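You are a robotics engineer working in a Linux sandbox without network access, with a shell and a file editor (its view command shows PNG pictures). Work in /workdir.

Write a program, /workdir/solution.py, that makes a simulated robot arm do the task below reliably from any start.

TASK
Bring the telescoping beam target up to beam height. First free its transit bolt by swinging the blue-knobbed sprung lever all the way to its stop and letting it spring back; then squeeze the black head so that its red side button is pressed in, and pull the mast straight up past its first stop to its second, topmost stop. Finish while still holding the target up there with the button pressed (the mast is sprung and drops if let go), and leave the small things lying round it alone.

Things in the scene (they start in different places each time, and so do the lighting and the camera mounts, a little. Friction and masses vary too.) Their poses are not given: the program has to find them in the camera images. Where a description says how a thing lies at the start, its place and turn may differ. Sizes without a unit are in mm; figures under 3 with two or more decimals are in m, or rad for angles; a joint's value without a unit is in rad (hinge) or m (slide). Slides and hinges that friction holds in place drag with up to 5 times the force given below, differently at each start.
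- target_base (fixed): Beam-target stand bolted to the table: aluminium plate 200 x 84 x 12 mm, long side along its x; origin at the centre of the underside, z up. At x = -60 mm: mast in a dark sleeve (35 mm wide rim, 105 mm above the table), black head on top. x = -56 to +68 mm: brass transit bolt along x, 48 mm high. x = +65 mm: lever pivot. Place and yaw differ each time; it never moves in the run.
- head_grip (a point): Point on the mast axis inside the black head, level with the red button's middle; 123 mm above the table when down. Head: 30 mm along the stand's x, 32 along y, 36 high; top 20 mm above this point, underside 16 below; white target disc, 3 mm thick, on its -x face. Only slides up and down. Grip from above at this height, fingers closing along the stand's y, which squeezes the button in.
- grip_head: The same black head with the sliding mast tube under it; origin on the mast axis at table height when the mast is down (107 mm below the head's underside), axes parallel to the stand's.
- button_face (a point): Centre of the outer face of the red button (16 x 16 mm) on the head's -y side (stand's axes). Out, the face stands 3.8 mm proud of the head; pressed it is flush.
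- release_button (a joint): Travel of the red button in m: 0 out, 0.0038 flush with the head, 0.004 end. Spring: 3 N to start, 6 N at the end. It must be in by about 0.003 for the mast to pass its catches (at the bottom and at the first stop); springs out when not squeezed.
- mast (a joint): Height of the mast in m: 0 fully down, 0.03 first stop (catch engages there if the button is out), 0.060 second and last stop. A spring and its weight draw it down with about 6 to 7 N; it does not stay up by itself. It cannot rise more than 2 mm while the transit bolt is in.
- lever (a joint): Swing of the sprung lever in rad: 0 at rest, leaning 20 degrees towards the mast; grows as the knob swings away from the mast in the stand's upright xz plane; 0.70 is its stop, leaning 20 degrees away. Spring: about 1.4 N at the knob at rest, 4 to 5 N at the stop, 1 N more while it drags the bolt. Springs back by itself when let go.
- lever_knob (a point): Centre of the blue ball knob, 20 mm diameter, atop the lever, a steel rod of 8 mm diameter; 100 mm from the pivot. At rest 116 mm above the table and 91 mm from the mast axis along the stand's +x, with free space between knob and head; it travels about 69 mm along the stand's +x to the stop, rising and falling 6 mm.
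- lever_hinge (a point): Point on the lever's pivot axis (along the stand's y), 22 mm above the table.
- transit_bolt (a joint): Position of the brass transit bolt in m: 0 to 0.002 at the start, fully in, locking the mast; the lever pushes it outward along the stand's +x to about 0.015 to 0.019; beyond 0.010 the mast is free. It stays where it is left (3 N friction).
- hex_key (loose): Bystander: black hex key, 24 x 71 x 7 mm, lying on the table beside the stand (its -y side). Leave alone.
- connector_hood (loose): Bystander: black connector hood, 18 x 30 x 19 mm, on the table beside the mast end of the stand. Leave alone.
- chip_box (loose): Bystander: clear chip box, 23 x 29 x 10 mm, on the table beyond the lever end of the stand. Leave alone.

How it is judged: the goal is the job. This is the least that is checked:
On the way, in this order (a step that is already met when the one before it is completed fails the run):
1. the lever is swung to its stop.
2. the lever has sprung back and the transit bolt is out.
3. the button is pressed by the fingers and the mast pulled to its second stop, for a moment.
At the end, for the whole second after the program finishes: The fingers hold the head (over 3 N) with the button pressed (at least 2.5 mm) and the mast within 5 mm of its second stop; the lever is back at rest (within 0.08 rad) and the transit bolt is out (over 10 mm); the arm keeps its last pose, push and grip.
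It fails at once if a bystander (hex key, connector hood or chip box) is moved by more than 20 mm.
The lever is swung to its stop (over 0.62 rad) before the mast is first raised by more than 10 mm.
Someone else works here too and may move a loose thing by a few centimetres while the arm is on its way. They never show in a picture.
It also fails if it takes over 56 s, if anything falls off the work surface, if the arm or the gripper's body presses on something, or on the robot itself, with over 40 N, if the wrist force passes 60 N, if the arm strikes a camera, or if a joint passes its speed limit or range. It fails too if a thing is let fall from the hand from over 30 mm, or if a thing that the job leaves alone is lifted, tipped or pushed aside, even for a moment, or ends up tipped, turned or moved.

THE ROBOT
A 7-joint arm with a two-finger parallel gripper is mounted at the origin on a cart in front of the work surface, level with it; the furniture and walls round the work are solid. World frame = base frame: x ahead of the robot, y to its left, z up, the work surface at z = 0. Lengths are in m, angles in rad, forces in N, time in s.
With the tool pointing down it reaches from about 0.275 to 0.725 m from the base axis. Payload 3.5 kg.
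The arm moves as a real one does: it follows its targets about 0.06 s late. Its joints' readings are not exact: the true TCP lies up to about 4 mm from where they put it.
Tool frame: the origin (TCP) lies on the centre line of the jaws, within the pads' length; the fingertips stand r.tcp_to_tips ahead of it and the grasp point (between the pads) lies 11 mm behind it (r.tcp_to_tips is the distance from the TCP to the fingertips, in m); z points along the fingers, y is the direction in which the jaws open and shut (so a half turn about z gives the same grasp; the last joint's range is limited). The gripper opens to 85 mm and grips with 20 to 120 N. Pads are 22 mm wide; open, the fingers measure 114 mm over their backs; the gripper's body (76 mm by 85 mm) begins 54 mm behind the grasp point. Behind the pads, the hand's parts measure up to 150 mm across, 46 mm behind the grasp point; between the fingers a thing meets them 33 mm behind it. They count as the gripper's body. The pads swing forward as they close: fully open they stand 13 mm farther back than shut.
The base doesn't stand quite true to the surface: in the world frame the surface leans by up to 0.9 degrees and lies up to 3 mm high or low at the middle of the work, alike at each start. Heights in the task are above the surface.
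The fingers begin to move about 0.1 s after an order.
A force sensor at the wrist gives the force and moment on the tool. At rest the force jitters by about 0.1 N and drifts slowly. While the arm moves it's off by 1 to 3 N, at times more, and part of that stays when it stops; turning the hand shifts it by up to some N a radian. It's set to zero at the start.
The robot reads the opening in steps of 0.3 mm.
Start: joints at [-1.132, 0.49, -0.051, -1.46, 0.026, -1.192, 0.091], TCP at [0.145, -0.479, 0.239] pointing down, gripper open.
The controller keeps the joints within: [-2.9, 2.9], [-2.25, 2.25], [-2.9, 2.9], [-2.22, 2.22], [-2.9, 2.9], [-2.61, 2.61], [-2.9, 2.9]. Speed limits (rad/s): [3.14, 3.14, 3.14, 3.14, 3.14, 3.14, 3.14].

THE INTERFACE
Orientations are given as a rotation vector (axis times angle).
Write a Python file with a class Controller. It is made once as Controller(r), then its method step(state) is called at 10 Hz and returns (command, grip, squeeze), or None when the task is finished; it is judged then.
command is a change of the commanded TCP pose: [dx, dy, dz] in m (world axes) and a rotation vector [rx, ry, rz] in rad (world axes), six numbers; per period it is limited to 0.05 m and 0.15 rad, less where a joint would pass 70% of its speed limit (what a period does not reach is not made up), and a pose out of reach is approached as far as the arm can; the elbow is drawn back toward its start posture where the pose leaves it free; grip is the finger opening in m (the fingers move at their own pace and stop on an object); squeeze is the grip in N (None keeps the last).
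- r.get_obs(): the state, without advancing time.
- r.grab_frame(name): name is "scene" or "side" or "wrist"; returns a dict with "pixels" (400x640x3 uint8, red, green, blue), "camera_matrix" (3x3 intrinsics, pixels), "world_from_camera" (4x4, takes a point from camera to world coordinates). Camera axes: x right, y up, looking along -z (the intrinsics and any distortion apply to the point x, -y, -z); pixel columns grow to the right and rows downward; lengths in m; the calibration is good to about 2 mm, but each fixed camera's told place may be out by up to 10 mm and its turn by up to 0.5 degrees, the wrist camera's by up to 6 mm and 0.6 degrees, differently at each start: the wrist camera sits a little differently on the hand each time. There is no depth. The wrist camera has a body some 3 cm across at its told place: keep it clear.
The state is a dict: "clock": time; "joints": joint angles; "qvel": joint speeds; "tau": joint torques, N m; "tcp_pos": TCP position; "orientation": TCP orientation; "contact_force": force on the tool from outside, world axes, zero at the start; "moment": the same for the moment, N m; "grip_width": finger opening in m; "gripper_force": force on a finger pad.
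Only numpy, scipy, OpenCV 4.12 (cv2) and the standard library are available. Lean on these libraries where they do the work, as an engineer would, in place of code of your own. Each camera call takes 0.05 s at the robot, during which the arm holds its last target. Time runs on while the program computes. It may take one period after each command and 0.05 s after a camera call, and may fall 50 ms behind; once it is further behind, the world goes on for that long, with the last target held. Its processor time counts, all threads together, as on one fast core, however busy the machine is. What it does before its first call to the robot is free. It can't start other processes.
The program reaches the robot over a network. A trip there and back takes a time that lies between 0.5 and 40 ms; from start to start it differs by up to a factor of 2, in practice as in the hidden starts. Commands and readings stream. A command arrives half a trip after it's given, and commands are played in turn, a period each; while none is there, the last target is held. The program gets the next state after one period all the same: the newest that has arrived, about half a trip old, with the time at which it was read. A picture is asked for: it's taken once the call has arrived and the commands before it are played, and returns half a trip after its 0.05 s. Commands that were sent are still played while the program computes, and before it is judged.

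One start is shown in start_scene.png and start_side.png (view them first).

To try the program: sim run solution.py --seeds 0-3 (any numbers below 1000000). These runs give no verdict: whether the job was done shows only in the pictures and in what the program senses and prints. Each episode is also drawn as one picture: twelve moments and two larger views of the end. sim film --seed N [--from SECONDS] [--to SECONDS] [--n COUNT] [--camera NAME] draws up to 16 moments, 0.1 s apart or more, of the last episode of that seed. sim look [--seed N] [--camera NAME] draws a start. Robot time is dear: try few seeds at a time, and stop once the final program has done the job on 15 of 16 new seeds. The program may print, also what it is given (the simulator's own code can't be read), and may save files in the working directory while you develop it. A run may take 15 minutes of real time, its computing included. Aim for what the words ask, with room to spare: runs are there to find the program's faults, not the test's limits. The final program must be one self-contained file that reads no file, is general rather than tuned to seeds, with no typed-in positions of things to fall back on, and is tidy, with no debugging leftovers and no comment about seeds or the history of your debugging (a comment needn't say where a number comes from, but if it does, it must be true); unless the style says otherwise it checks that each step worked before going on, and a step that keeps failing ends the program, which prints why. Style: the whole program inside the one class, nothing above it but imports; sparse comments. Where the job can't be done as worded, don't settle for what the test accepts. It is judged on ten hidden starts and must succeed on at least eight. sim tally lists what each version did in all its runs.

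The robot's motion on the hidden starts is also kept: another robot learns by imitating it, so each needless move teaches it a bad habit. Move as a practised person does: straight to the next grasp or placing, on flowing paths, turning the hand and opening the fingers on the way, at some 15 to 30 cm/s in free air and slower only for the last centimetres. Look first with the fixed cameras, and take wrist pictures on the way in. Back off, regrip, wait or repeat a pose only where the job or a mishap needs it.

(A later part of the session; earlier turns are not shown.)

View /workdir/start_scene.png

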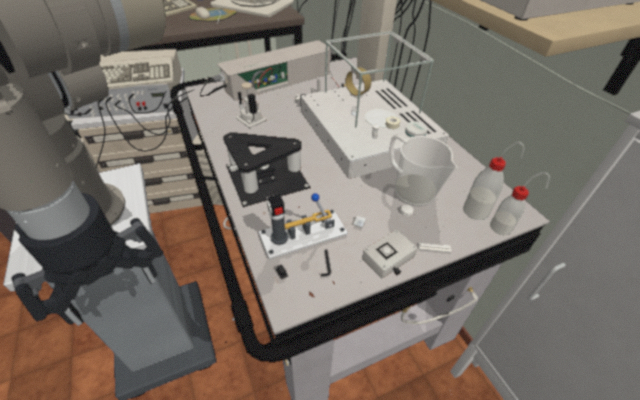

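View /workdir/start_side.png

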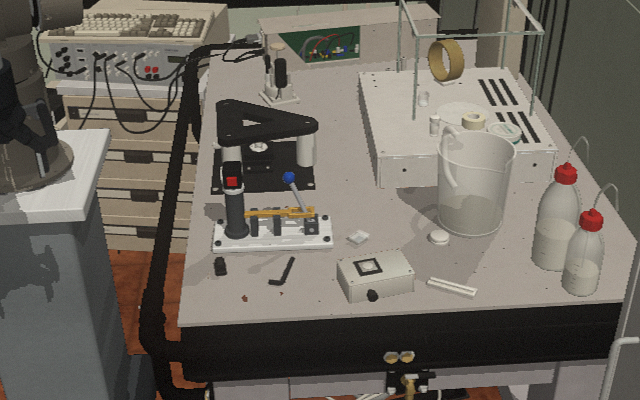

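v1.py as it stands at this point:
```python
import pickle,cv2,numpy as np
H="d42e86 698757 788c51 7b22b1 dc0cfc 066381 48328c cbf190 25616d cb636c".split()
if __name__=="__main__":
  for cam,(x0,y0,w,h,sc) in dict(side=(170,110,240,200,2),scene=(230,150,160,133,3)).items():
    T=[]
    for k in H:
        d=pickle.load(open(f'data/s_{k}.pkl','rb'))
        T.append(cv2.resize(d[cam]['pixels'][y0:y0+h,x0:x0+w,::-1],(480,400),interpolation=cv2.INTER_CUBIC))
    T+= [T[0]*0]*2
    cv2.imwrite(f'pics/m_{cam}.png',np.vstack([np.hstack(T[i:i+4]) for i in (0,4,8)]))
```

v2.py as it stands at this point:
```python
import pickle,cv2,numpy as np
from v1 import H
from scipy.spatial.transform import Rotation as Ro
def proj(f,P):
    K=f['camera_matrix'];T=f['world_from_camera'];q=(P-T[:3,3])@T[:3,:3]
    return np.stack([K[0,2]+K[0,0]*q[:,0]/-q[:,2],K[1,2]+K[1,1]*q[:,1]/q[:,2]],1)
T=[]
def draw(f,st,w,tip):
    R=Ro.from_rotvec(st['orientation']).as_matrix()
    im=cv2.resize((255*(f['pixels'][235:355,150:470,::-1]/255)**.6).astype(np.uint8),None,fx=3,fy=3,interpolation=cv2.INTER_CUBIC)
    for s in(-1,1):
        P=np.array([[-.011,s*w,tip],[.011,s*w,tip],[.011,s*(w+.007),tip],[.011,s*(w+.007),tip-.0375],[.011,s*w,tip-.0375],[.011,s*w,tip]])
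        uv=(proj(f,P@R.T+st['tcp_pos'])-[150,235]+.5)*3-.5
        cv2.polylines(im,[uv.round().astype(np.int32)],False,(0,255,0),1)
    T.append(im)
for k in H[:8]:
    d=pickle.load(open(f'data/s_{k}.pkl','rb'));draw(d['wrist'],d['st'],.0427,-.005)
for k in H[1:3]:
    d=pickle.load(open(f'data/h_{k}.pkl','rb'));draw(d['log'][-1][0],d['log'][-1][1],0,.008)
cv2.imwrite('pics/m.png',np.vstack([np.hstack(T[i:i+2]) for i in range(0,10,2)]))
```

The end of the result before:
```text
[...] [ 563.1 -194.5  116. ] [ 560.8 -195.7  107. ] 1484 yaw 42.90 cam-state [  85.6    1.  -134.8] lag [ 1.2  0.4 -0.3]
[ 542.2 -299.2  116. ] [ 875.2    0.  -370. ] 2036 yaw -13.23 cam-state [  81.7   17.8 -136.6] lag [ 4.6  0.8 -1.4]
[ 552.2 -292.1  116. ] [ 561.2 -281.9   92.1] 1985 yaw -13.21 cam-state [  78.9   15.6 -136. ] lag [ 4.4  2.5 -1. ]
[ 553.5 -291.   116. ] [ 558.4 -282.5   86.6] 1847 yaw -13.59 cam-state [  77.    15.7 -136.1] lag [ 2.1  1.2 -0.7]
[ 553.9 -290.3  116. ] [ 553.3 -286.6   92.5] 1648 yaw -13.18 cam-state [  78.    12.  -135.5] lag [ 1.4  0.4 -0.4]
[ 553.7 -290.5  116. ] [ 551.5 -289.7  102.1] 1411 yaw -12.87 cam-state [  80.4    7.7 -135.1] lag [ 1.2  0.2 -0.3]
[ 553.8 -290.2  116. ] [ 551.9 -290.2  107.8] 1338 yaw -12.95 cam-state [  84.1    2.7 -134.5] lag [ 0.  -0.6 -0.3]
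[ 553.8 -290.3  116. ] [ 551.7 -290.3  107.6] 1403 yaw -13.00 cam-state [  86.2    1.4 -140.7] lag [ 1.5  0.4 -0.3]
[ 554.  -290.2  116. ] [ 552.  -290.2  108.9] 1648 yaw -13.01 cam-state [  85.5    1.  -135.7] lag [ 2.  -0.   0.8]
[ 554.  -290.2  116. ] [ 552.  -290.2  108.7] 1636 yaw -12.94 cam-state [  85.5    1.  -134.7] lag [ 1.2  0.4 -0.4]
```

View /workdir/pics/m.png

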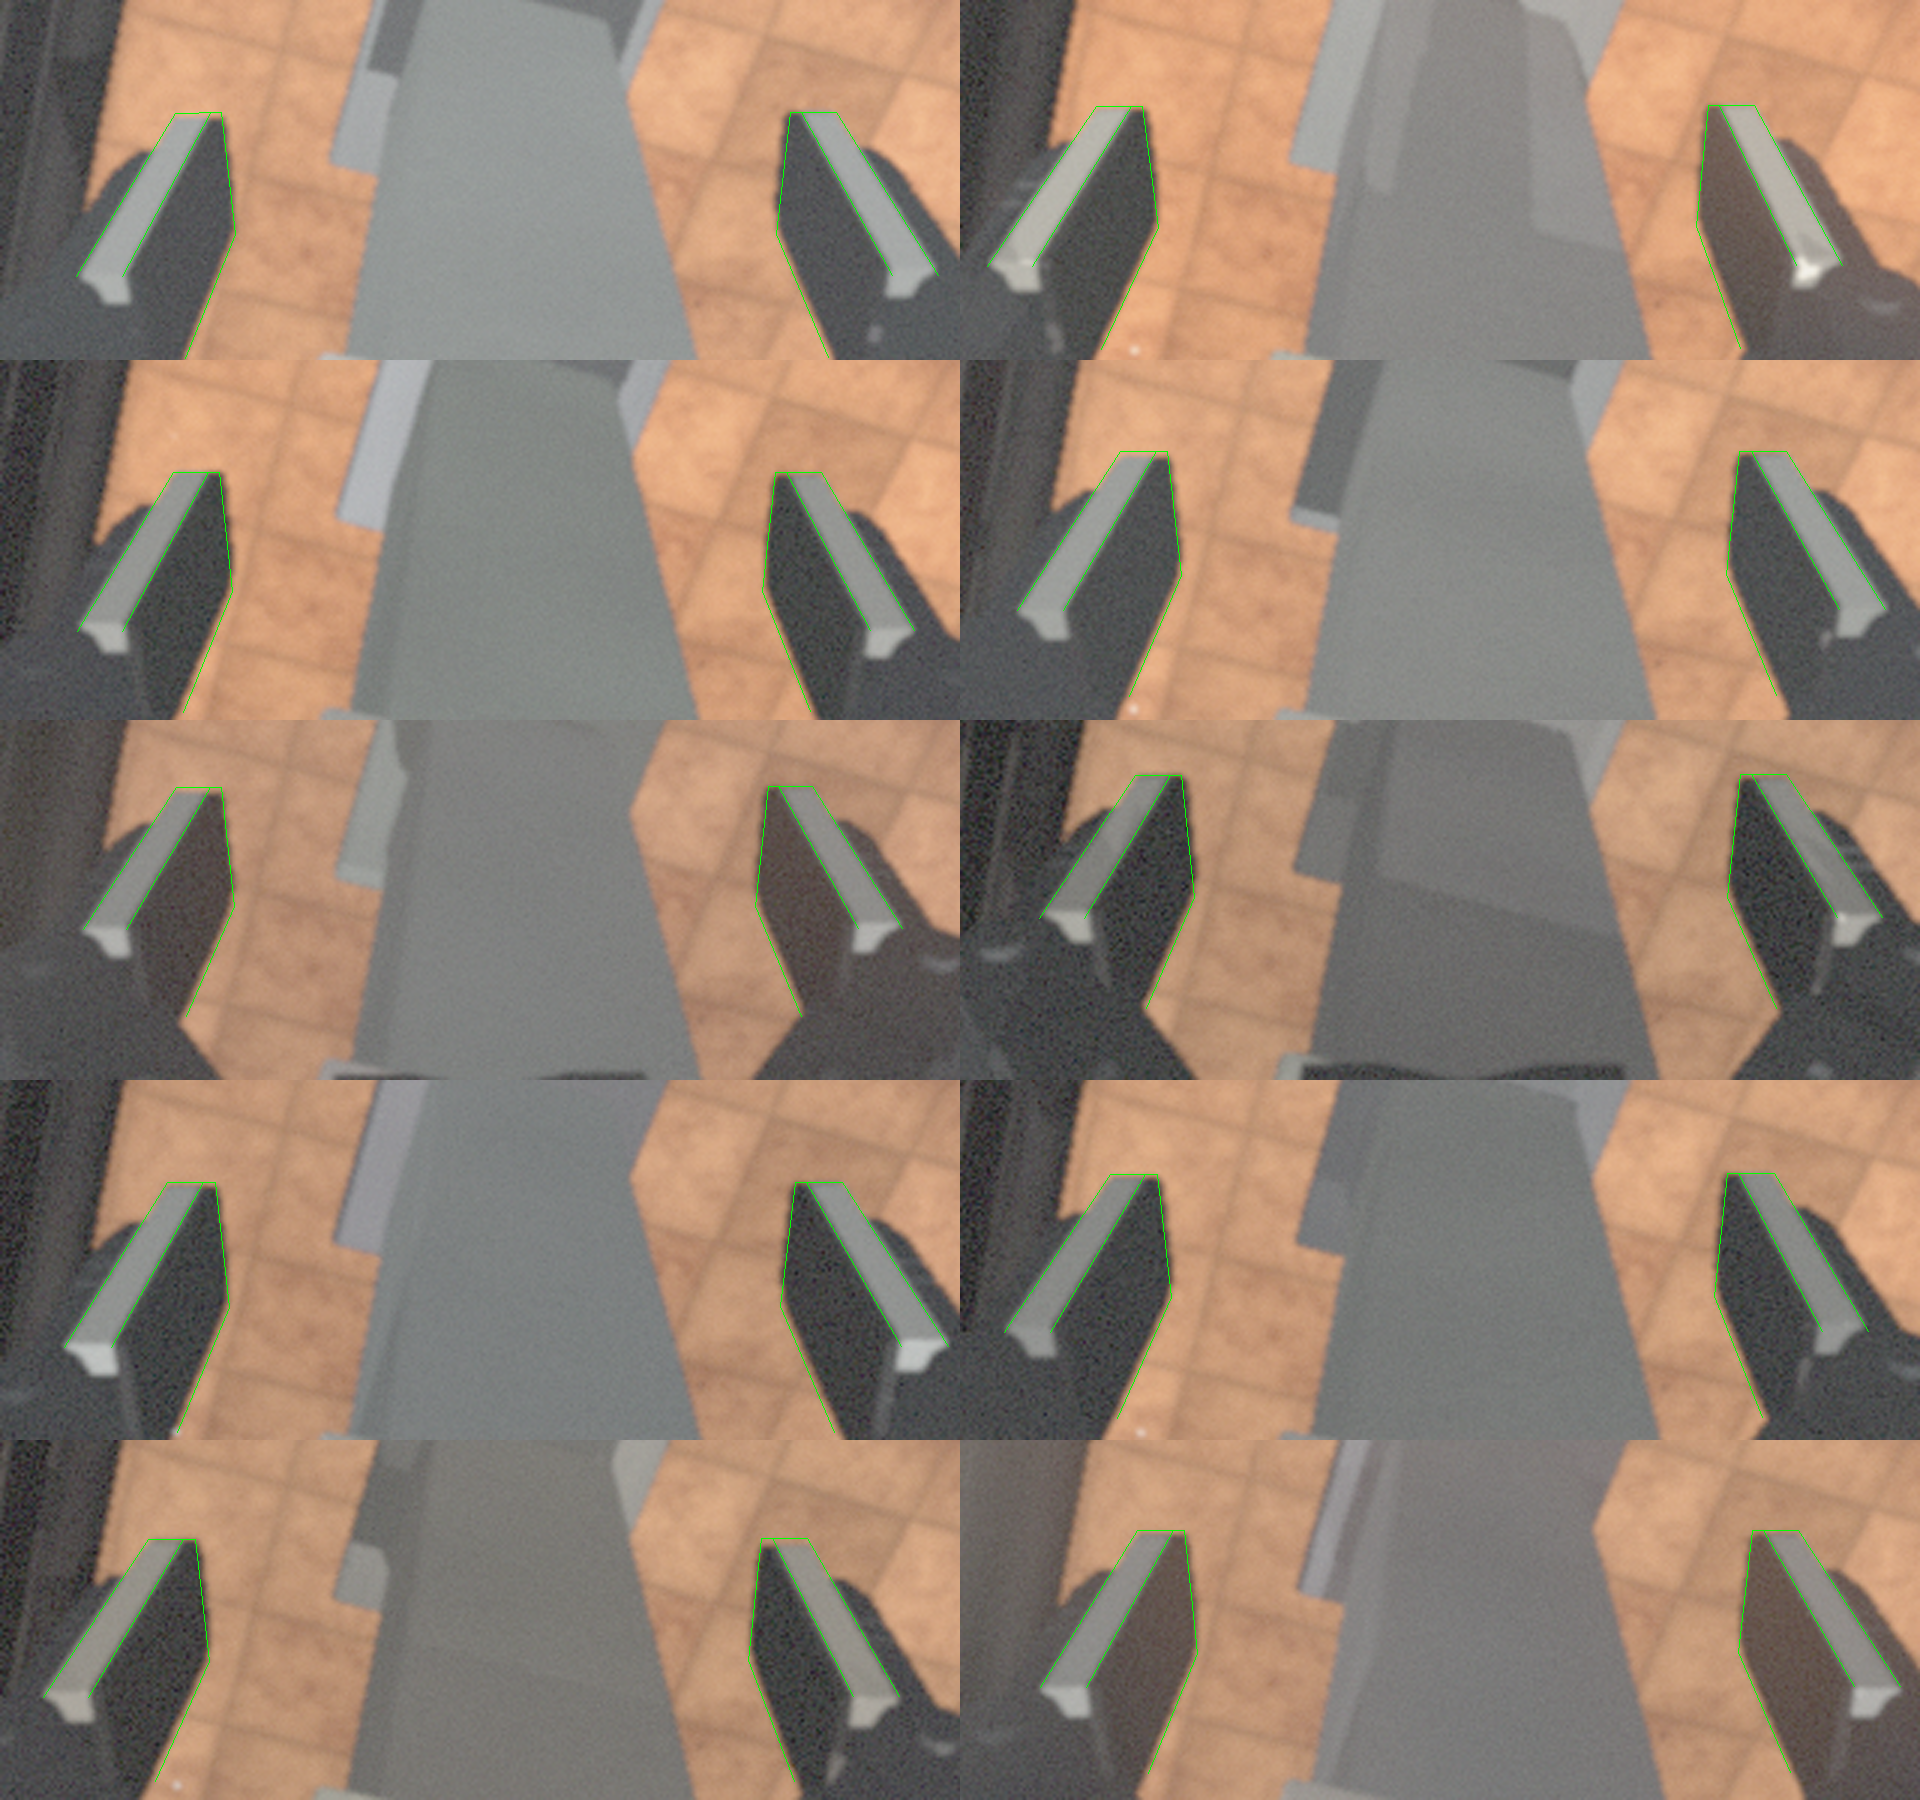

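```bash
cd /workdir; cat > solution.py <<'E'
import cv2
import numpy as np
from scipy.spatial.transform import Rotation


class Controller:
    """Pushes the lever with shut fingers, slides back onto the head, squeezes it and lifts.

    The stand is described by the knob's rest position and the stand's yaw. The hand points down
    with its x along the stand's x, so the jaws close on the button and the camera faces the lever.
    """

    DT = 0.1

    KNOB_Z = 0.116
    KNOB_RADIUS = 0.010
    KNOB_TRAVEL = 0.0686
    MAST_X = -0.091
    BUTTON_Y = -0.0198
    BUTTON_Z = 0.123
    BOLT_TOP = 0.051
    HEAD_WIDTH = 0.032
    MAST_TRAVEL = 0.060
    PAD_HALF_WIDTH = 0.011

    WORK_Z = 0.115  # TCP height: tips below the knob's centre, yet above the sleeve's rim
    GAP_X = -0.036
    OPENING = 0.064
    SQUEEZE = 40.0
    TRIES = 3

    class Failure(Exception):
        pass

    def __init__(self, r):
        cv2.setNumThreads(1)
        self.r = r
        self.script = self.run()

    def step(self, state):
        self.state = state
        try:
            return next(self.script, None)
        except self.Failure as why:
            print(f"Stopped: {why}")
            return None

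    # The job

    def run(self):
        self.goal = self.state["tcp_pos"].copy()
        self.strokes = []
        self.grip = 0.0
        self.find_stand()
        self.calibrate_wrist()
        yield from self.approach()
        yield from self.retry(self.free_bolt)
        yield from self.retry(self.raise_mast)
        print("Done: the mast is held at its second stop.")

    def retry(self, action):
        for attempt in range(self.TRIES):
            fault = yield from action(attempt)
            if fault is None:
                return
            print(f"Try {attempt + 1}: {fault}")
        raise self.Failure(fault)

    def approach(self):
        """Arc over the head and down into the gap before the knob, looking on the way."""
        above = self.place(self.GAP_X, 0.205)
        steps = int(np.ceil(np.linalg.norm(above - self.goal) / 0.021))
        self.stroke(above, steps, self.hand_turn())
        yield from self.play(steps - 3)
        self.stroke(self.place(self.GAP_X, 0.165), 7)
        yield from self.play(3)
        for _ in range(self.TRIES):
            if self.refine_stand():
                break
            yield from self.play(2)
        else:
            raise self.Failure("the wrist camera does not find the knob and the bolt")
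        self.stroke(self.place(self.GAP_X, self.goal[2]), 4, self.hand_turn())
        self.stroke(self.place(self.GAP_X, self.WORK_Z), 8)
        self.tare()
        if (yield from self.play(6, limit=15.0)):
            raise self.Failure("the fingers met something on the way down to the lever")

    def free_bolt(self, attempt):
        touch_x = -self.KNOB_RADIUS - self.PAD_HALF_WIDTH
        stop_x = touch_x + self.KNOB_TRAVEL
        if attempt:
            yield from self.move(self.place(self.GAP_X, self.WORK_Z), 7)
            self.grip = 0.0
            yield from self.play(8)
        self.stroke(self.place(stop_x - 0.006, self.WORK_Z), 11)
        jammed = yield from self.play(9, limit=22.0)
        felt = jammed or (yield from self.feel_stop(self.along, 0.014))
        short = stop_x - (self.state["tcp_pos"] - self.knob) @ self.along

        # The lever follows the fingers home; they part as it gets there.
        self.stroke(self.place(touch_x - 0.012, self.WORK_Z), 8)
        yield from self.play(4)
        self.grip = self.OPENING
        yield from self.play(1)
        self.stroke(self.place(self.MAST_X + 0.040, self.WORK_Z), 6)
        yield from self.play(3)
        if not felt or short > 0.005:
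            return "the lever's stop was not felt where it should be"
        for _ in range(self.TRIES):
            fault = self.lever_fault()
            if fault is None:
                break
            yield from self.play(2)
        return fault

    def raise_mast(self, attempt):
        head = self.place(self.MAST_X, self.WORK_Z + 0.002 * attempt)
        self.grip = self.OPENING
        if not (yield from self.wait_for(lambda: self.state["grip_width"] > 0.045, 12)):
            raise self.Failure("the fingers do not open")
        self.stroke(head, 7)
        if (yield from self.play(6, limit=15.0)):
            raise self.Failure("the hand met something on the way to the head")
        self.grip = 0.0
        yield from self.play(2)
        self.tare()
        gripped = yield from self.wait_for(self.button_held, 15, comply=True)
        if not gripped:
            return "the fingers did not press the button in"

        bottom = self.state["tcp_pos"][2]
        up = np.array([0.0, 0.0, 1.0])
        self.stroke(self.goal + (self.MAST_TRAVEL - 0.005) * up, 10)
        jammed = yield from self.play(8, limit=22.0, comply=True)
        felt = jammed or (yield from self.feel_stop(up, 0.012, comply=True))
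        yield from self.play(2, comply=True)
        rise = self.state["tcp_pos"][2] - bottom
        if felt and abs(rise - self.MAST_TRAVEL) < 0.004 and self.button_held():
            return None
        yield from self.move(self.goal - min(rise, self.MAST_TRAVEL) * up, 10)
        return f"the mast is not held at its second stop (raised {1000 * rise:.0f} mm)"

    def button_held(self):
        return (abs(self.state["grip_width"] - self.HEAD_WIDTH) < 0.0012
                and self.state["gripper_force"] > 0.6 * self.SQUEEZE)

    # Motion: overlapping smooth strokes, each a queue of per-period increments

    @property
    def along(self):
        return np.array([np.cos(self.yaw), np.sin(self.yaw), 0.0])

    def place(self, x, z):
        """World point x along the stand from the knob's rest position, at height z."""
        return np.append((self.knob + x * self.along)[:2], z)

    def hand_turn(self):
        now = getattr(self, "facing", None) or Rotation.from_rotvec(self.state["orientation"])
        self.facing = Rotation.from_euler("xz", [np.pi, self.yaw])
        return (self.facing * now.inv()).as_rotvec()

    def stroke(self, goal, steps, turn=(0.0, 0.0, 0.0)):
        shares = np.diff(0.5 - 0.5 * np.cos(np.linspace(0.0, np.pi, steps + 1)))
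        self.strokes.append(list(np.outer(shares, np.append(goal - self.goal, turn))))
        self.goal = goal

    def halt(self):
        self.goal = self.goal - sum(d[:3] for stroke in self.strokes for d in stroke)
        self.strokes = []

    def tick(self, nudge=0.0, comply=False):
        shift = np.zeros(3) + nudge
        if comply:
            side = self.force()[:2]
            shift[:2] += 3e-5 * (side - np.clip(side, -2.0, 2.0))
        self.goal = self.goal + shift
        command = np.append(shift, np.zeros(3)) + sum(s.pop(0) for s in self.strokes)
        self.strokes = [s for s in self.strokes if s]
        return command, self.grip, self.SQUEEZE

    def play(self, steps, limit=np.inf, comply=False):
        """Run for some periods; halts and returns True if the force passes the limit."""
        for _ in range(steps):
            yield self.tick(comply=comply)
            if np.linalg.norm(self.force()) > limit:
                self.halt()
                return True
        return False

    def move(self, goal, steps):
        self.stroke(goal, steps)
        yield from self.play(steps)

    def wait_for(self, condition, steps, comply=False):
        for _ in range(steps):
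            if condition():
                return True
            yield self.tick(comply=comply)
        return condition()

    def feel_stop(self, direction, reach, comply=False):
        """Creep on until the load climbs well above what the spring and friction give."""
        pace = 0.0015
        for _ in range(int(reach / pace)):
            yield self.tick(pace * direction, comply)
            if -self.force() @ direction > 13.0:
                self.halt()
                return True
        return False

    bias = np.zeros(3)

    def tare(self):
        self.bias = self.state["contact_force"].copy()

    def force(self):
        return self.state["contact_force"] - self.bias

    # Vision

    @staticmethod
    def project(frame, points):
        pose, k = frame["world_from_camera"], frame["camera_matrix"]
        q = (points - pose[:3, 3]) @ pose[:3, :3] * [1, -1, -1]
        return q[..., :2] / q[..., 2:] * k.diagonal()[:2] + k[:2, 2]

    @staticmethod
    def sample(image, pixels):
        return cv2.remap(image, pixels.astype(np.float32), None, cv2.INTER_LINEAR)

    @staticmethod
    def blobs(frame, colour, z, smallest, largest):
        """Centres, on the plane at height z, of the red or blue patches of a fitting size."""
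        r, g, b = cv2.split(frame["pixels"].astype(np.float32))
        if colour == "blue":
            mask = (b - np.maximum(r, g) > 15) & (b > 1.3 * r)
        else:
            mask = (r - np.maximum(g, b) > 25) & (r > 1.8 * g) & (g < b + 0.15 * r)
        _, _, stats, centres = cv2.connectedComponentsWithStats(mask.astype(np.uint8))
        pose, k = frame["world_from_camera"], frame["camera_matrix"]
        found = []
        for centre, area in zip(centres[1:], stats[1:, cv2.CC_STAT_AREA]):
            ray = pose[:3, :3] @ (np.linalg.solve(k, np.append(centre, 1.0)) * [1, -1, -1])
            depth = (z - pose[2, 3]) / ray[2]
            if smallest < np.sqrt(area) * depth / k[0, 0] < largest:
                found.append(pose[:3, 3] + depth * ray)
        return found

    def brass(self, frame, knob, yaw):
        """Brass-coloured points of a 0.5 mm grid on the bolt's top, as (x, y) from the knob."""
        x, y = np.meshgrid(np.arange(-0.075, 0.070, 0.0005), np.arange(-0.024, 0.0241, 0.0005))
        grid = np.dstack([x, y, np.full_like(x, self.BOLT_TOP - self.KNOB_Z)])
        world = knob + grid @ Rotation.from_euler("z", yaw).as_matrix().T
        patch = self.sample(frame["pixels"], self.project(frame, world))
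        r, g, b = cv2.split(patch.astype(np.float32))
        tint = (np.minimum(r, 1.3 * g) - b) / (r + 25.0)
        mask = (tint > max(np.median(tint), 0.0) + 0.2).astype(np.uint8)
        mask = cv2.morphologyEx(mask, cv2.MORPH_OPEN, np.ones((4, 4), np.uint8))
        return grid[mask > 0, :2]

    def find_stand(self):
        """In each fixed camera, a knob and a button the right way apart with brass between."""
        apart = np.hypot(self.MAST_X, self.BUTTON_Y)
        skew = np.arctan2(-self.BUTTON_Y, -self.MAST_X)
        for _ in range(self.TRIES):
            found = []
            for name in ("side", "scene"):
                frame = self.r.grab_frame(name)
                buttons = self.blobs(frame, "red", self.BUTTON_Z, 0.007, 0.026)
                for knob in self.blobs(frame, "blue", self.KNOB_Z, 0.011, 0.028):
                    for button in buttons:
                        dx, dy = (knob - button)[:2]
                        if abs(np.hypot(dx, dy) - apart) < 0.015:
                            yaw = np.arctan2(dy, dx) - skew
                            found.append((len(self.brass(frame, knob, yaw)), knob, yaw))
            found = [f for f in found if f[0] > 1000]
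            if found:
                best = max(found, key=lambda f: f[0])
                alike = [f for f in found if np.linalg.norm(f[1] - best[1]) < 0.04]
                self.knob = np.mean([f[1] for f in alike], axis=0)
                self.yaw = np.angle(sum(np.exp(1j * f[2]) for f in alike))
                return
        raise self.Failure("the fixed cameras do not find the stand")

    def calibrate_wrist(self):
        """Find how far the wrist camera is from its told place by fitting the open pads' edges."""
        frame = self.r.grab_frame("wrist")
        # In mm from the middle of a pad's inner tip edge, tool axes.
        edges = np.array([[(11, 0, 0), (11, 7, 0)], [(11, 0, 0), (-11, 0, 0)],
                          [(-11, 0, 0), (-11, 0, -25)], [(11, 1.7, 0), (11, 1.7, -35)],
                          [(11, 7, 0), (11, 7, -35)]]) / 1000
        edges += [0.0, self.state["grip_width"] / 2, self.r.tcp_to_tips - 0.013]
        hand = Rotation.from_rotvec(self.state["orientation"]).as_matrix()
        edges = np.vstack([edges, edges * [1, -1, 1]]) @ hand.T + self.state["tcp_pos"]
        points = np.linspace(edges[:, 0], edges[:, 1], 8)[1:-1]
        runs = np.diff(self.project(frame, edges), axis=1)[:, 0]
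        normals = runs[:, ::-1] * [1, -1] / np.linalg.norm(runs, axis=1, keepdims=True)
        normals = np.tile(normals, (len(points), 1))
        image = cv2.GaussianBlur(np.sqrt(frame["pixels"].astype(np.float32)), (0, 0), 0.8)
        shift = np.zeros(3)
        for pitch, n in ((0.001, 9), (0.00025, 4)):
            shifts = shift + pitch * np.mgrid[-n:n + 1, -n:n + 1, -n:n + 1].reshape(3, -1).T
            pixels = self.project(frame, points.reshape(-1, 3) - shifts[:, None])
            contrast = self.sample(image, pixels + normals) - self.sample(image, pixels - normals)
            shift = shifts[np.sqrt(np.linalg.norm(contrast, axis=2)).sum(axis=1).argmax()]
        self.mount = np.eye(4)
        self.mount[:3, 3] = shift @ frame["world_from_camera"][:3, :3]

    def look(self, within):
        """A wrist picture and the knob in it, or None if it is not near its rest position."""
        frame = self.r.grab_frame("wrist")
        frame = dict(frame, world_from_camera=frame["world_from_camera"] @ self.mount)
        knobs = self.blobs(frame, "blue", self.KNOB_Z, 0.013, 0.024)
        return frame, next((k for k in knobs if np.linalg.norm(k - self.knob) < within), None)

    def refine_stand(self):
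        frame, knob = self.look(0.03)
        if knob is None:
            return False
        bolt = self.brass(frame, knob, self.yaw)
        if len(bolt) < 1000:
            return False
        axis = np.linalg.eigh(np.cov(bolt.T))[1][:, 1]
        turn = np.arctan(axis[1] / axis[0])
        if abs(turn) > 0.2:
            return False
        self.knob, self.yaw = knob, self.yaw + turn
        self.bolt_end = self.brass(frame, self.knob, self.yaw)[:, 0].max()
        return True

    def lever_fault(self):
        frame, knob = self.look(0.005)
        if knob is None:
            return "the lever has not sprung back"
        bolt = self.brass(frame, self.knob, self.yaw)
        if len(bolt) < 500 or bolt[:, 0].max() - self.bolt_end < 0.010:
            return "the transit bolt is not out"
        return None
E
cat > devtail.py <<'E'

import pickle, hashlib
Base = Controller
class Spy:
    def __init__(s, r): s.r=r; s.frames=[]; s.tcp_to_tips=r.tcp_to_tips; s.n=0
    def grab_frame(s,n):
        f=s.r.grab_frame(n); s.frames.append((n,s.n,f)); return f
class Controller(Base):
    def __init__(s,r):
        s.spy=Spy(r); Base.__init__(s,s.spy); s.log=[]; s.cmd=None
    def step(s,st):
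        if s.cmd is None: s.cmd=st['tcp_pos'].copy()
        out=Base.step(s,st); s.spy.n+=1
        s.log.append((st,s.cmd.copy(),out))
        if out is not None: s.cmd=s.cmd+out[0][:3]
        else:
            h=hashlib.md5(s.spy.frames[0][2]['pixels'].tobytes()).hexdigest()[:6]
            print(h,s.knob.round(4),round(np.degrees(s.yaw),1),(s.mount[:3,3]*1000).round(1))
            pickle.dump(dict(log=s.log,frames=s.spy.frames,knob=s.knob,yaw=s.yaw,mount=s.mount),open(f'data/r_{h}.pkl','wb'))
        return out
E
cat > off.py <<'E'
import pickle,numpy as np,time
from v1 import H
from solution import Controller
class R:
    tcp_to_tips=.008
    def grab_frame(s,n): return s.d[n]
for k in H:
    r=R();r.d=pickle.load(open(f'data/s_{k}.pkl','rb'));c=Controller(r);c.state=r.d['st'];t=time.time()
    c.find_stand();c.calibrate_wrist()
    print(k,c.knob.round(4),np.degrees(c.yaw).round(1),[len(c.brass(r.d[n],c.knob,c.yaw)) for n in('side','scene')],(c.mount[:3,3]*1000).round(1),round(time.time()-t,3))
    if k in H[1:3]:
        k0,y0=c.knob,c.yaw
        for f,st,p in pickle.load(open(f'data/h_{k}.pkl','rb'))['log'][3:]:
            r.d['wrist']=f;c.knob,c.yaw=k0,y0;t=time.time();print('   ',c.refine_stand(),c.knob.round(4),np.degrees(c.yaw).round(2),getattr(c,'bolt_end',0),round(time.time()-t,3))
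E
cat > show.py <<'E'
import pickle,sys,numpy as np
np.set_printoptions(precision=1,suppress=True,linewidth=170,floatmode='fixed')
from scipy.spatial.transform import Rotation as Ro
d=pickle.load(open(f'data/r_{sys.argv[1]}.pkl','rb'));R=Ro.from_euler('z',d['yaw']).as_matrix();o=d['knob']*[1,1,0]
fr={i:n for n,i,f in d['frames']}
for i,(st,cmd,out) in enumerate(d['log']):
    if i<int(sys.argv[2]):continue
    print(i,'%.2f'%st['clock'],'cmd',(cmd-o)@R*1e3,'pos',(st['tcp_pos']-o)@R*1e3,'F',st['contact_force']@R,'w %.1f g %.0f'%(st['grip_width']*1e3,st['gripper_force']),out and out[1],fr.get(i,''))
E
python3 off.py
```

```text
d42e86 [ 0.5868 -0.2302  0.116 ] -8.2 [10893, 7134] [-1.7  3.7 -4.3] 0.157
698757 [ 0.5679 -0.2     0.116 ] 40.7 [8737, 6292] [ 4.3  2.6 -3.6] 0.092
    True [ 0.5618 -0.1955  0.116 ] 40.51 0.0340000000000001 0.011
    True [ 0.5622 -0.195   0.116 ] 42.24 0.038500000000000104 0.009
    True [ 0.5624 -0.1948  0.116 ] 42.86 0.038500000000000104 0.01
    True [ 0.5624 -0.1948  0.116 ] 43.1 0.039000000000000104 0.013
    True [ 0.5625 -0.1947  0.116 ] 43.1 0.039000000000000104 0.01
    True [ 0.5628 -0.1946  0.116 ] 43.08 0.038500000000000104 0.01
    True [ 0.5628 -0.1946  0.116 ] 43.11 0.038500000000000104 0.01
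788c51 [ 0.5543 -0.2785  0.116 ] -12.8 [11197, 8054] [-0.4  4.4 -1.1] 0.085
    True [ 0.5537 -0.291   0.116 ] -13.51 0.040500000000000105 0.01
    True [ 0.554  -0.2903  0.116 ] -13.35 0.041000000000000106 0.009
    True [ 0.5538 -0.2905  0.116 ] -12.97 0.041000000000000106 0.009
    True [ 0.5538 -0.2903  0.116 ] -13.01 0.041000000000000106 0.009
    True [ 0.5538 -0.2904  0.116 ] -13.08 0.040500000000000105 0.009
    True [ 0.5541 -0.2902  0.116 ] -13.04 0.040500000000000105 0.009
    True [ 0.554  -0.2903  0.116 ] -13.13 0.040500000000000105 0.009
7b22b1 [ 0.5191 -0.274   0.116 ] 21.0 [9453, 7322] [ 0.1  0.4 -5.2] 0.087
dc0cfc [ 0.5581 -0.2434  0.116 ] 6.0 [10110, 7313] [ 0.  -2.1  1.4] 0.086
066381 [ 0.4853 -0.2448  0.116 ] 3.4 [10383, 7596] [-1.  -4.7 -1.6] 0.09
48328c [ 0.4949 -0.2647  0.116 ] 12.7 [10651, 7143] [-1.6  1.6 -7.1] 0.093
cbf190 [ 0.5378 -0.2044  0.116 ] 10.1 [11159, 7617] [ 1.8  0.7 -4.5] 0.094
25616d [ 0.5144 -0.2492  0.116 ] -9.4 [9178, 6455] [ 2.5  1.7 -3.4] 0.088
cb636c [ 0.521 -0.32   0.116] 13.6 [9705, 7852] [-2.1  0.4 -4.1] 0.093
```

```bash
cd /workdir; cat solution.py devtail.py > dev.py; sim run dev.py --seeds 1; python3 show.py 698757 0
```

```text
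seed 1: ran (9.82 s)
  peaks (forces smoothed over 0.04 s; joint_speed as a share of its limit): {'wrist_N': 39.01, 'joint_speed': 0.19}
  printed:
    Done: the mast is held at its second stop.
    b83857 [ 0.5625 -0.1948  0.116 ] 43.1 [ 4.3  2.6 -3.6]
seed 1 drawn, picture: /workdir/pics/film_13_1.png
1 run
Traceback (most recent call last):
  File "/workdir/show.py", line 4, in <module>
    d=pickle.load(open(f'data/r_{sys.argv[1]}.pkl','rb'));R=Ro.from_euler('z',d['yaw']).as_matrix();o=d['knob']*[1,1,0]
                  ~~~~^^^^^^^^^^^^^^^^^^^^^^^^^^^^^^^^^^
FileNotFoundError: [Errno 2] No such file or directory: 'data/r_698757.pkl'
```

```bash
cd /workdir; python3 show.py b83857 0
```

View /workdir/pics/film_13_1.png

```text
0 0.00 cmd [-497.7   77.7  239.0] pos [-497.7   77.7  239.0] F [0.0 0.0 0.0] w 85.4 g 0 0.0 wrist
1 0.28 cmd [-495.5   77.4  238.8] pos [-497.7   77.7  239.1] F [-0.2  0.1 -0.4] w 85.4 g 0 0.0 
2 0.38 cmd [-489.1   76.2  238.4] pos [-495.7   76.8  239.8] F [-1.6  0.5 -0.3] w 74.3 g 0 0.0 
3 0.47 cmd [-478.6   74.3  237.6] pos [-487.6   75.8  238.9] F [0.1 0.7 0.5] w 60.3 g 0 0.0 
4 0.57 cmd [-464.1   71.6  236.5] pos [-474.8   73.8  237.7] F [1.0 0.6 1.3] w 45.3 g 0 0.0 
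5 0.68 cmd [-445.9   68.4  235.2] pos [-458.7   70.9  236.6] F [-0.8  0.9 -0.9] w 29.7 g 0 0.0 
6 0.78 cmd [-424.4   64.5  233.6] pos [-439.2   67.4  235.3] F [ 0.3  0.7 -2.0] w 13.7 g 0 0.0 
7 0.88 cmd [-399.9   60.0  231.8] pos [-416.6   63.3  233.8] F [-0.4  0.3  0.0] w 0.3 g 0 0.0 
8 0.97 cmd [-373.0   55.1  229.8] pos [-391.2   58.7  232.0] F [ 0.8 -0.9 -0.5] w 0.0 g 0 0.0 
9 1.07 cmd [-344.1   49.9  227.7] pos [-363.5   53.8  230.1] F [-0.3  1.9  0.8] w 0.0 g 0 0.0 
10 1.18 cmd [-313.7   44.4  225.4] pos [-334.0   48.5  228.0] F [-1.3  1.3 -2.1] w 0.0 g 0 0.0 
11 1.27 cmd [-282.5   38.7  223.2] pos [-303.2   43.0  225.8] F [2.0 1.0 1.0] w 0.0 g 0 0.0 
12 1.38 cmd [-251.0   33.0  220.8] pos [-271.8   37.3  224.6] F [2.7 0.1 1.6] w 0.0 g 0 0.0 
13 1.48 cmd [-219.8   27.3  218.5] pos [-240.3   32.6  221.6] F [2.7 1.3 0.0] w 0.0 g 0 0.0 
14 1.57 cmd [-189.4   21.8  216.3] pos [-209.2   26.7  219.4] F [ 2.1  2.2 -1.5] w 0.0 g 0 0.0 
15 1.68 cmd [-160.5   16.6  214.2] pos [-179.3   21.3  217.1] F [0.7 2.9 0.4] w 0.0 g 0 0.0 
16 1.77 cmd [-133.6   11.7  212.2] pos [-151.0   16.3  214.9] F [ 1.1  2.3 -0.2] w 0.0 g 0 0.0 
17 1.88 cmd [-109.1    7.3  210.4] pos [-124.8   11.7  212.8] F [2.5 1.9 2.1] w 0.0 g 0 0.0 
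18 1.98 cmd [-87.6   3.4 208.8] pos [-101.3    7.5  210.9] F [2.1 1.8 0.4] w 0.0 g 0 0.0 
19 2.08 cmd [-69.4   0.1 207.5] pos [-80.8   3.9 209.2] F [ 2.8  0.9 -0.1] w 0.0 g 0 0.0 
20 2.17 cmd [-54.9  -2.5 206.4] pos [-63.8   0.9 207.8] F [ 4.1  1.4 -0.5] w 0.0 g 0 0.0 
21 2.27 cmd [-44.4  -4.5 203.6] pos [-50.5  -1.7 206.4] F [3.0 0.9 1.1] w 0.0 g 0 0.0 
22 2.38 cmd [-38.0  -5.6 197.6] pos [-41.4  -3.4 202.9] F [1.9 1.7 1.3] w 0.0 g 0 0.0 
23 2.48 cmd [-35.8  -6.0 189.5] pos [-36.0  -4.0 195.3] F [ 2.2  1.7 -0.4] w 0.0 g 0 0.0 wrist
24 2.64 cmd [-35.8  -5.1 178.6] pos [-37.6  -6.8 187.4] F [1.0 1.0 2.4] w 0.0 g 0 0.0 
25 2.74 cmd [-35.9  -3.0 165.2] pos [-36.7  -5.7 176.1] F [1.0 1.5 1.8] w 0.0 g 0 0.0 
26 2.84 cmd [-36.0  -0.9 151.5] pos [-37.7  -2.4 161.2] F [1.3 1.1 0.0] w 0.0 g 0 0.0 
27 2.94 cmd [-36.0  -0.0 140.0] pos [-37.6  -0.1 147.7] F [0.6 2.0 0.3] w 0.0 g 0 0.0 
28 3.04 cmd [-36.0  -0.0 130.4] pos [-37.5   0.5 136.7] F [ 0.8  1.4 -0.5] w 0.0 g 0 0.0 
29 3.14 cmd [-36.0  -0.0 122.3] pos [-37.2   0.3 127.7] F [1.3 1.6 0.1] w 0.0 g 0 0.0 
30 3.24 cmd [-34.4  -0.0 116.9] pos [-37.1   0.5 120.2] F [ 1.3  1.9 -1.2] w 0.0 g 0 0.0 
31 3.34 cmd [-29.8  -0.0 115.0] pos [-35.6   1.9 115.2] F [ 0.0  2.3 -1.1] w 0.0 g 0 0.0 
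32 3.44 cmd [-22.6  -0.0 115.0] pos [-29.1   1.3 114.3] F [0.9 1.0 0.9] w 0.0 g 0 0.0 
33 3.54 cmd [-13.3  -0.0 115.0] pos [-20.5   0.4 115.6] F [-3.2  2.4  3.1] w 0.0 g 2 0.0 
34 3.64 cmd [ -2.7  -0.0 115.0] pos [-12.6  -0.2 116.1] F [-4.6  1.3  3.8] w 0.0 g 3 0.0 
35 3.74 cmd [  8.3  -0.0 115.0] pos [ -1.1  -0.1 115.9] F [-3.2  0.9  4.7] w 0.0 g 3 0.0 
36 3.84 cmd [ 18.9  -0.0 115.0] pos [ 10.3   0.1 115.8] F [-3.6  1.6  4.2] w 0.0 g 3 0.0 
37 3.94 cmd [ 28.2  -0.0 115.0] pos [ 20.8   0.3 115.6] F [-4.6  0.9  2.9] w 0.0 g 3 0.0 
38 4.04 cmd [ 35.4  -0.0 115.0] pos [ 29.5   0.3 115.5] F [-3.5  0.6  3.4] w 0.0 g 3 0.0 
39 4.14 cmd [ 41.5  -0.0 115.0] pos [ 35.7   0.3 115.1] F [-4.3 -0.7  0.6] w 0.0 g 3 0.0 
40 4.24 cmd [ 44.6  -0.0 115.0] pos [ 40.4   0.4 114.5] F [-5.4 -1.6 -2.9] w 0.0 g 3 0.0 
41 4.34 cmd [ 46.1  -0.0 115.0] pos [ 42.3   0.4 114.2] F [-5.9 -1.8 -3.8] w 0.0 g 4 0.0 
42 4.44 cmd [ 47.6  -0.0 115.0] pos [ 43.1   0.4 114.1] F [-6.8 -1.7 -5.2] w 0.0 g 4 0.0 
43 4.54 cmd [ 49.1  -0.0 115.0] pos [ 44.2   0.4 114.0] F [-7.1 -2.2 -6.8] w 0.0 g 4 0.0 
44 4.64 cmd [ 50.6  -0.0 115.0] pos [ 45.6   0.5 113.8] F [-7.2 -2.3 -7.3] w 0.0 g 4 0.0 
45 4.74 cmd [ 52.1  -0.0 115.0] pos [ 46.8   0.6 113.7] F [-7.7 -2.4 -8.5] w 0.0 g 5 0.0 
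46 4.84 cmd [ 53.6  -0.0 115.0] pos [ 47.7   0.7 113.6] F [-10.1  -2.1  -7.8] w 0.0 g 6 0.0 
47 4.94 cmd [ 55.1  -0.0 115.0] pos [ 47.9   0.6 113.5] F [-12.6  -1.5  -7.2] w 0.0 g 7 0.0 
48 5.04 cmd [ 51.7  -0.0 115.0] pos [ 48.0   0.7 113.4] F [-12.1  -1.8  -5.8] w 0.0 g 7 0.0 
49 5.14 cmd [ 42.2  -0.0 115.0] pos [ 47.2   0.6 113.2] F [-2.6 -1.6  0.9] w 0.0 g 2 0.0 
50 5.24 cmd [ 27.9  -0.0 115.0] pos [ 39.3   1.0 113.8] F [0.4 0.9 1.8] w 0.0 g 2 0.0 
51 5.34 cmd [ 11.1  -0.0 115.0] pos [ 22.3   1.4 114.3] F [-2.4  1.4  0.7] w 0.0 g 1 0.064 
52 5.44 cmd [ -5.8  -0.0 115.0] pos [  4.0   1.6 114.3] F [-0.4  1.6 -2.4] w 0.0 g 1 0.064 
53 5.54 cmd [-21.3  -0.0 115.0] pos [-12.4   1.2 114.9] F [0.7 1.0 0.1] w 12.1 g 1 0.064 
54 5.64 cmd [-34.1  -0.0 115.0] pos [-27.0   0.3 115.6] F [ 1.9  1.2 -0.1] w 27.1 g 0 0.064 
55 5.74 cmd [-42.0  -0.0 115.0] pos [-38.8   0.3 115.7] F [0.7 2.3 0.0] w 42.1 g 0 0.064 wrist
56 5.91 cmd [-46.5  -0.0 115.0] pos [-43.9   0.5 115.4] F [ 2.1  2.3 -0.3] w 63.9 g 0 0.064 
57 6.01 cmd [-51.8  -0.0 115.0] pos [-47.4   0.9 115.0] F [1.6 1.8 0.2] w 63.9 g 0 0.064 
58 6.11 cmd [-58.5  -0.0 115.0] pos [-54.8   0.7 115.2] F [ 1.9  2.3 -0.1] w 63.9 g 0 0.064 
59 6.21 cmd [-66.5  -0.0 115.0] pos [-62.2   0.7 115.3] F [1.7 2.1 0.4] w 63.9 g 0 0.064 
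60 6.31 cmd [-75.5  -0.0 115.0] pos [-70.8   0.6 115.4] F [ 1.6  1.5 -0.4] w 63.9 g 0 0.064 
61 6.41 cmd [-83.5  -0.0 115.0] pos [-80.0   0.5 115.4] F [1.8 1.9 0.7] w 63.9 g 0 0.064 
62 6.51 cmd [-89.0  -0.0 115.0] pos [-87.6   0.5 115.5] F [ 0.9  1.1 -0.1] w 63.9 g 0 0.0 
63 6.61 cmd [-91.0  -0.0 115.0] pos [-91.9   0.5 115.5] F [ 0.8  1.7 -0.4] w 63.9 g 0 0.0 
64 6.71 cmd [-91.0  -0.0 115.0] pos [-92.6   0.6 115.5] F [1.3 1.7 0.1] w 52.2 g 0 0.0 
65 6.81 cmd [-91.0  -0.0 115.0] pos [-93.0   0.3 115.8] F [ 1.3 -2.3  1.9] w 37.2 g 2 0.0 
66 6.91 cmd [-91.0  -0.0 115.0] pos [-93.0   0.4 116.4] F [-0.9  3.1  9.9] w 31.6 g 44 0.0 
67 7.01 cmd [-91.0  -0.0 116.3] pos [-93.0   0.4 116.4] F [-0.5  0.6 -1.1] w 31.6 g 43 0.0 
68 7.11 cmd [-91.0  -0.0 120.3] pos [-93.0   0.5 117.1] F [-0.4 -2.1 -5.7] w 31.6 g 42 0.0 
69 7.21 cmd [-91.1  -0.1 126.3] pos [-93.0   0.5 120.6] F [-1.5 -3.5 -7.1] w 31.6 g 42 0.0 
70 7.31 cmd [-91.1  -0.1 134.0] pos [-93.1   0.5 127.6] F [-2.3 -2.9 -6.2] w 31.6 g 42 0.0 
71 7.41 cmd [-91.2  -0.2 142.5] pos [-93.2   0.5 135.7] F [-2.4 -2.8 -6.3] w 31.6 g 42 0.0 
72 7.51 cmd [-91.3  -0.3 151.0] pos [-93.2   0.5 144.8] F [-2.9 -2.2 -5.9] w 31.6 g 42 0.0 
73 7.61 cmd [-91.4  -0.4 158.7] pos [-93.3   0.5 153.6] F [-3.2 -0.8 -7.1] w 31.6 g 42 0.0 
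74 7.71 cmd [-91.4  -0.5 164.7] pos [-93.4   0.6 161.1] F [-3.4 -0.4 -6.3] w 31.6 g 42 0.0 
75 7.81 cmd [-91.5  -0.5 170.2] pos [-93.4   0.6 166.8] F [-3.2  0.1 -6.1] w 31.6 g 42 0.0 
76 7.91 cmd [-91.5  -0.6 173.0] pos [-93.5   0.6 171.5] F [-3.7  0.6 -6.0] w 31.6 g 42 0.0 
77 8.01 cmd [-91.6  -0.6 174.5] pos [-93.5   0.5 173.7] F [-3.6  0.8 -6.4] w 31.6 g 42 0.0 
78 8.11 cmd [-91.7  -0.6 176.0] pos [-93.5   0.6 174.9] F [-3.2  0.1 -6.8] w 31.6 g 42 0.0 
79 8.21 cmd [-91.7  -0.7 177.5] pos [-93.5   0.6 176.4] F [-3.3  0.8 -7.3] w 31.6 g 42 0.0 
80 8.31 cmd [-91.8  -0.7 179.0] pos [-93.5   0.7 176.6] F [ -3.7  -4.8 -26.0] w 31.6 g 42 0.0 
81 8.41 cmd [-91.9  -0.8 179.0] pos [-93.5   0.7 176.7] F [ -3.7  -7.2 -32.3] w 31.6 g 42 0.0 
82 8.51 cmd [-92.1  -1.0 179.0] pos [-93.5   0.7 176.7] F [ -3.5  -7.8 -35.1] w 31.6 g 43 None
```

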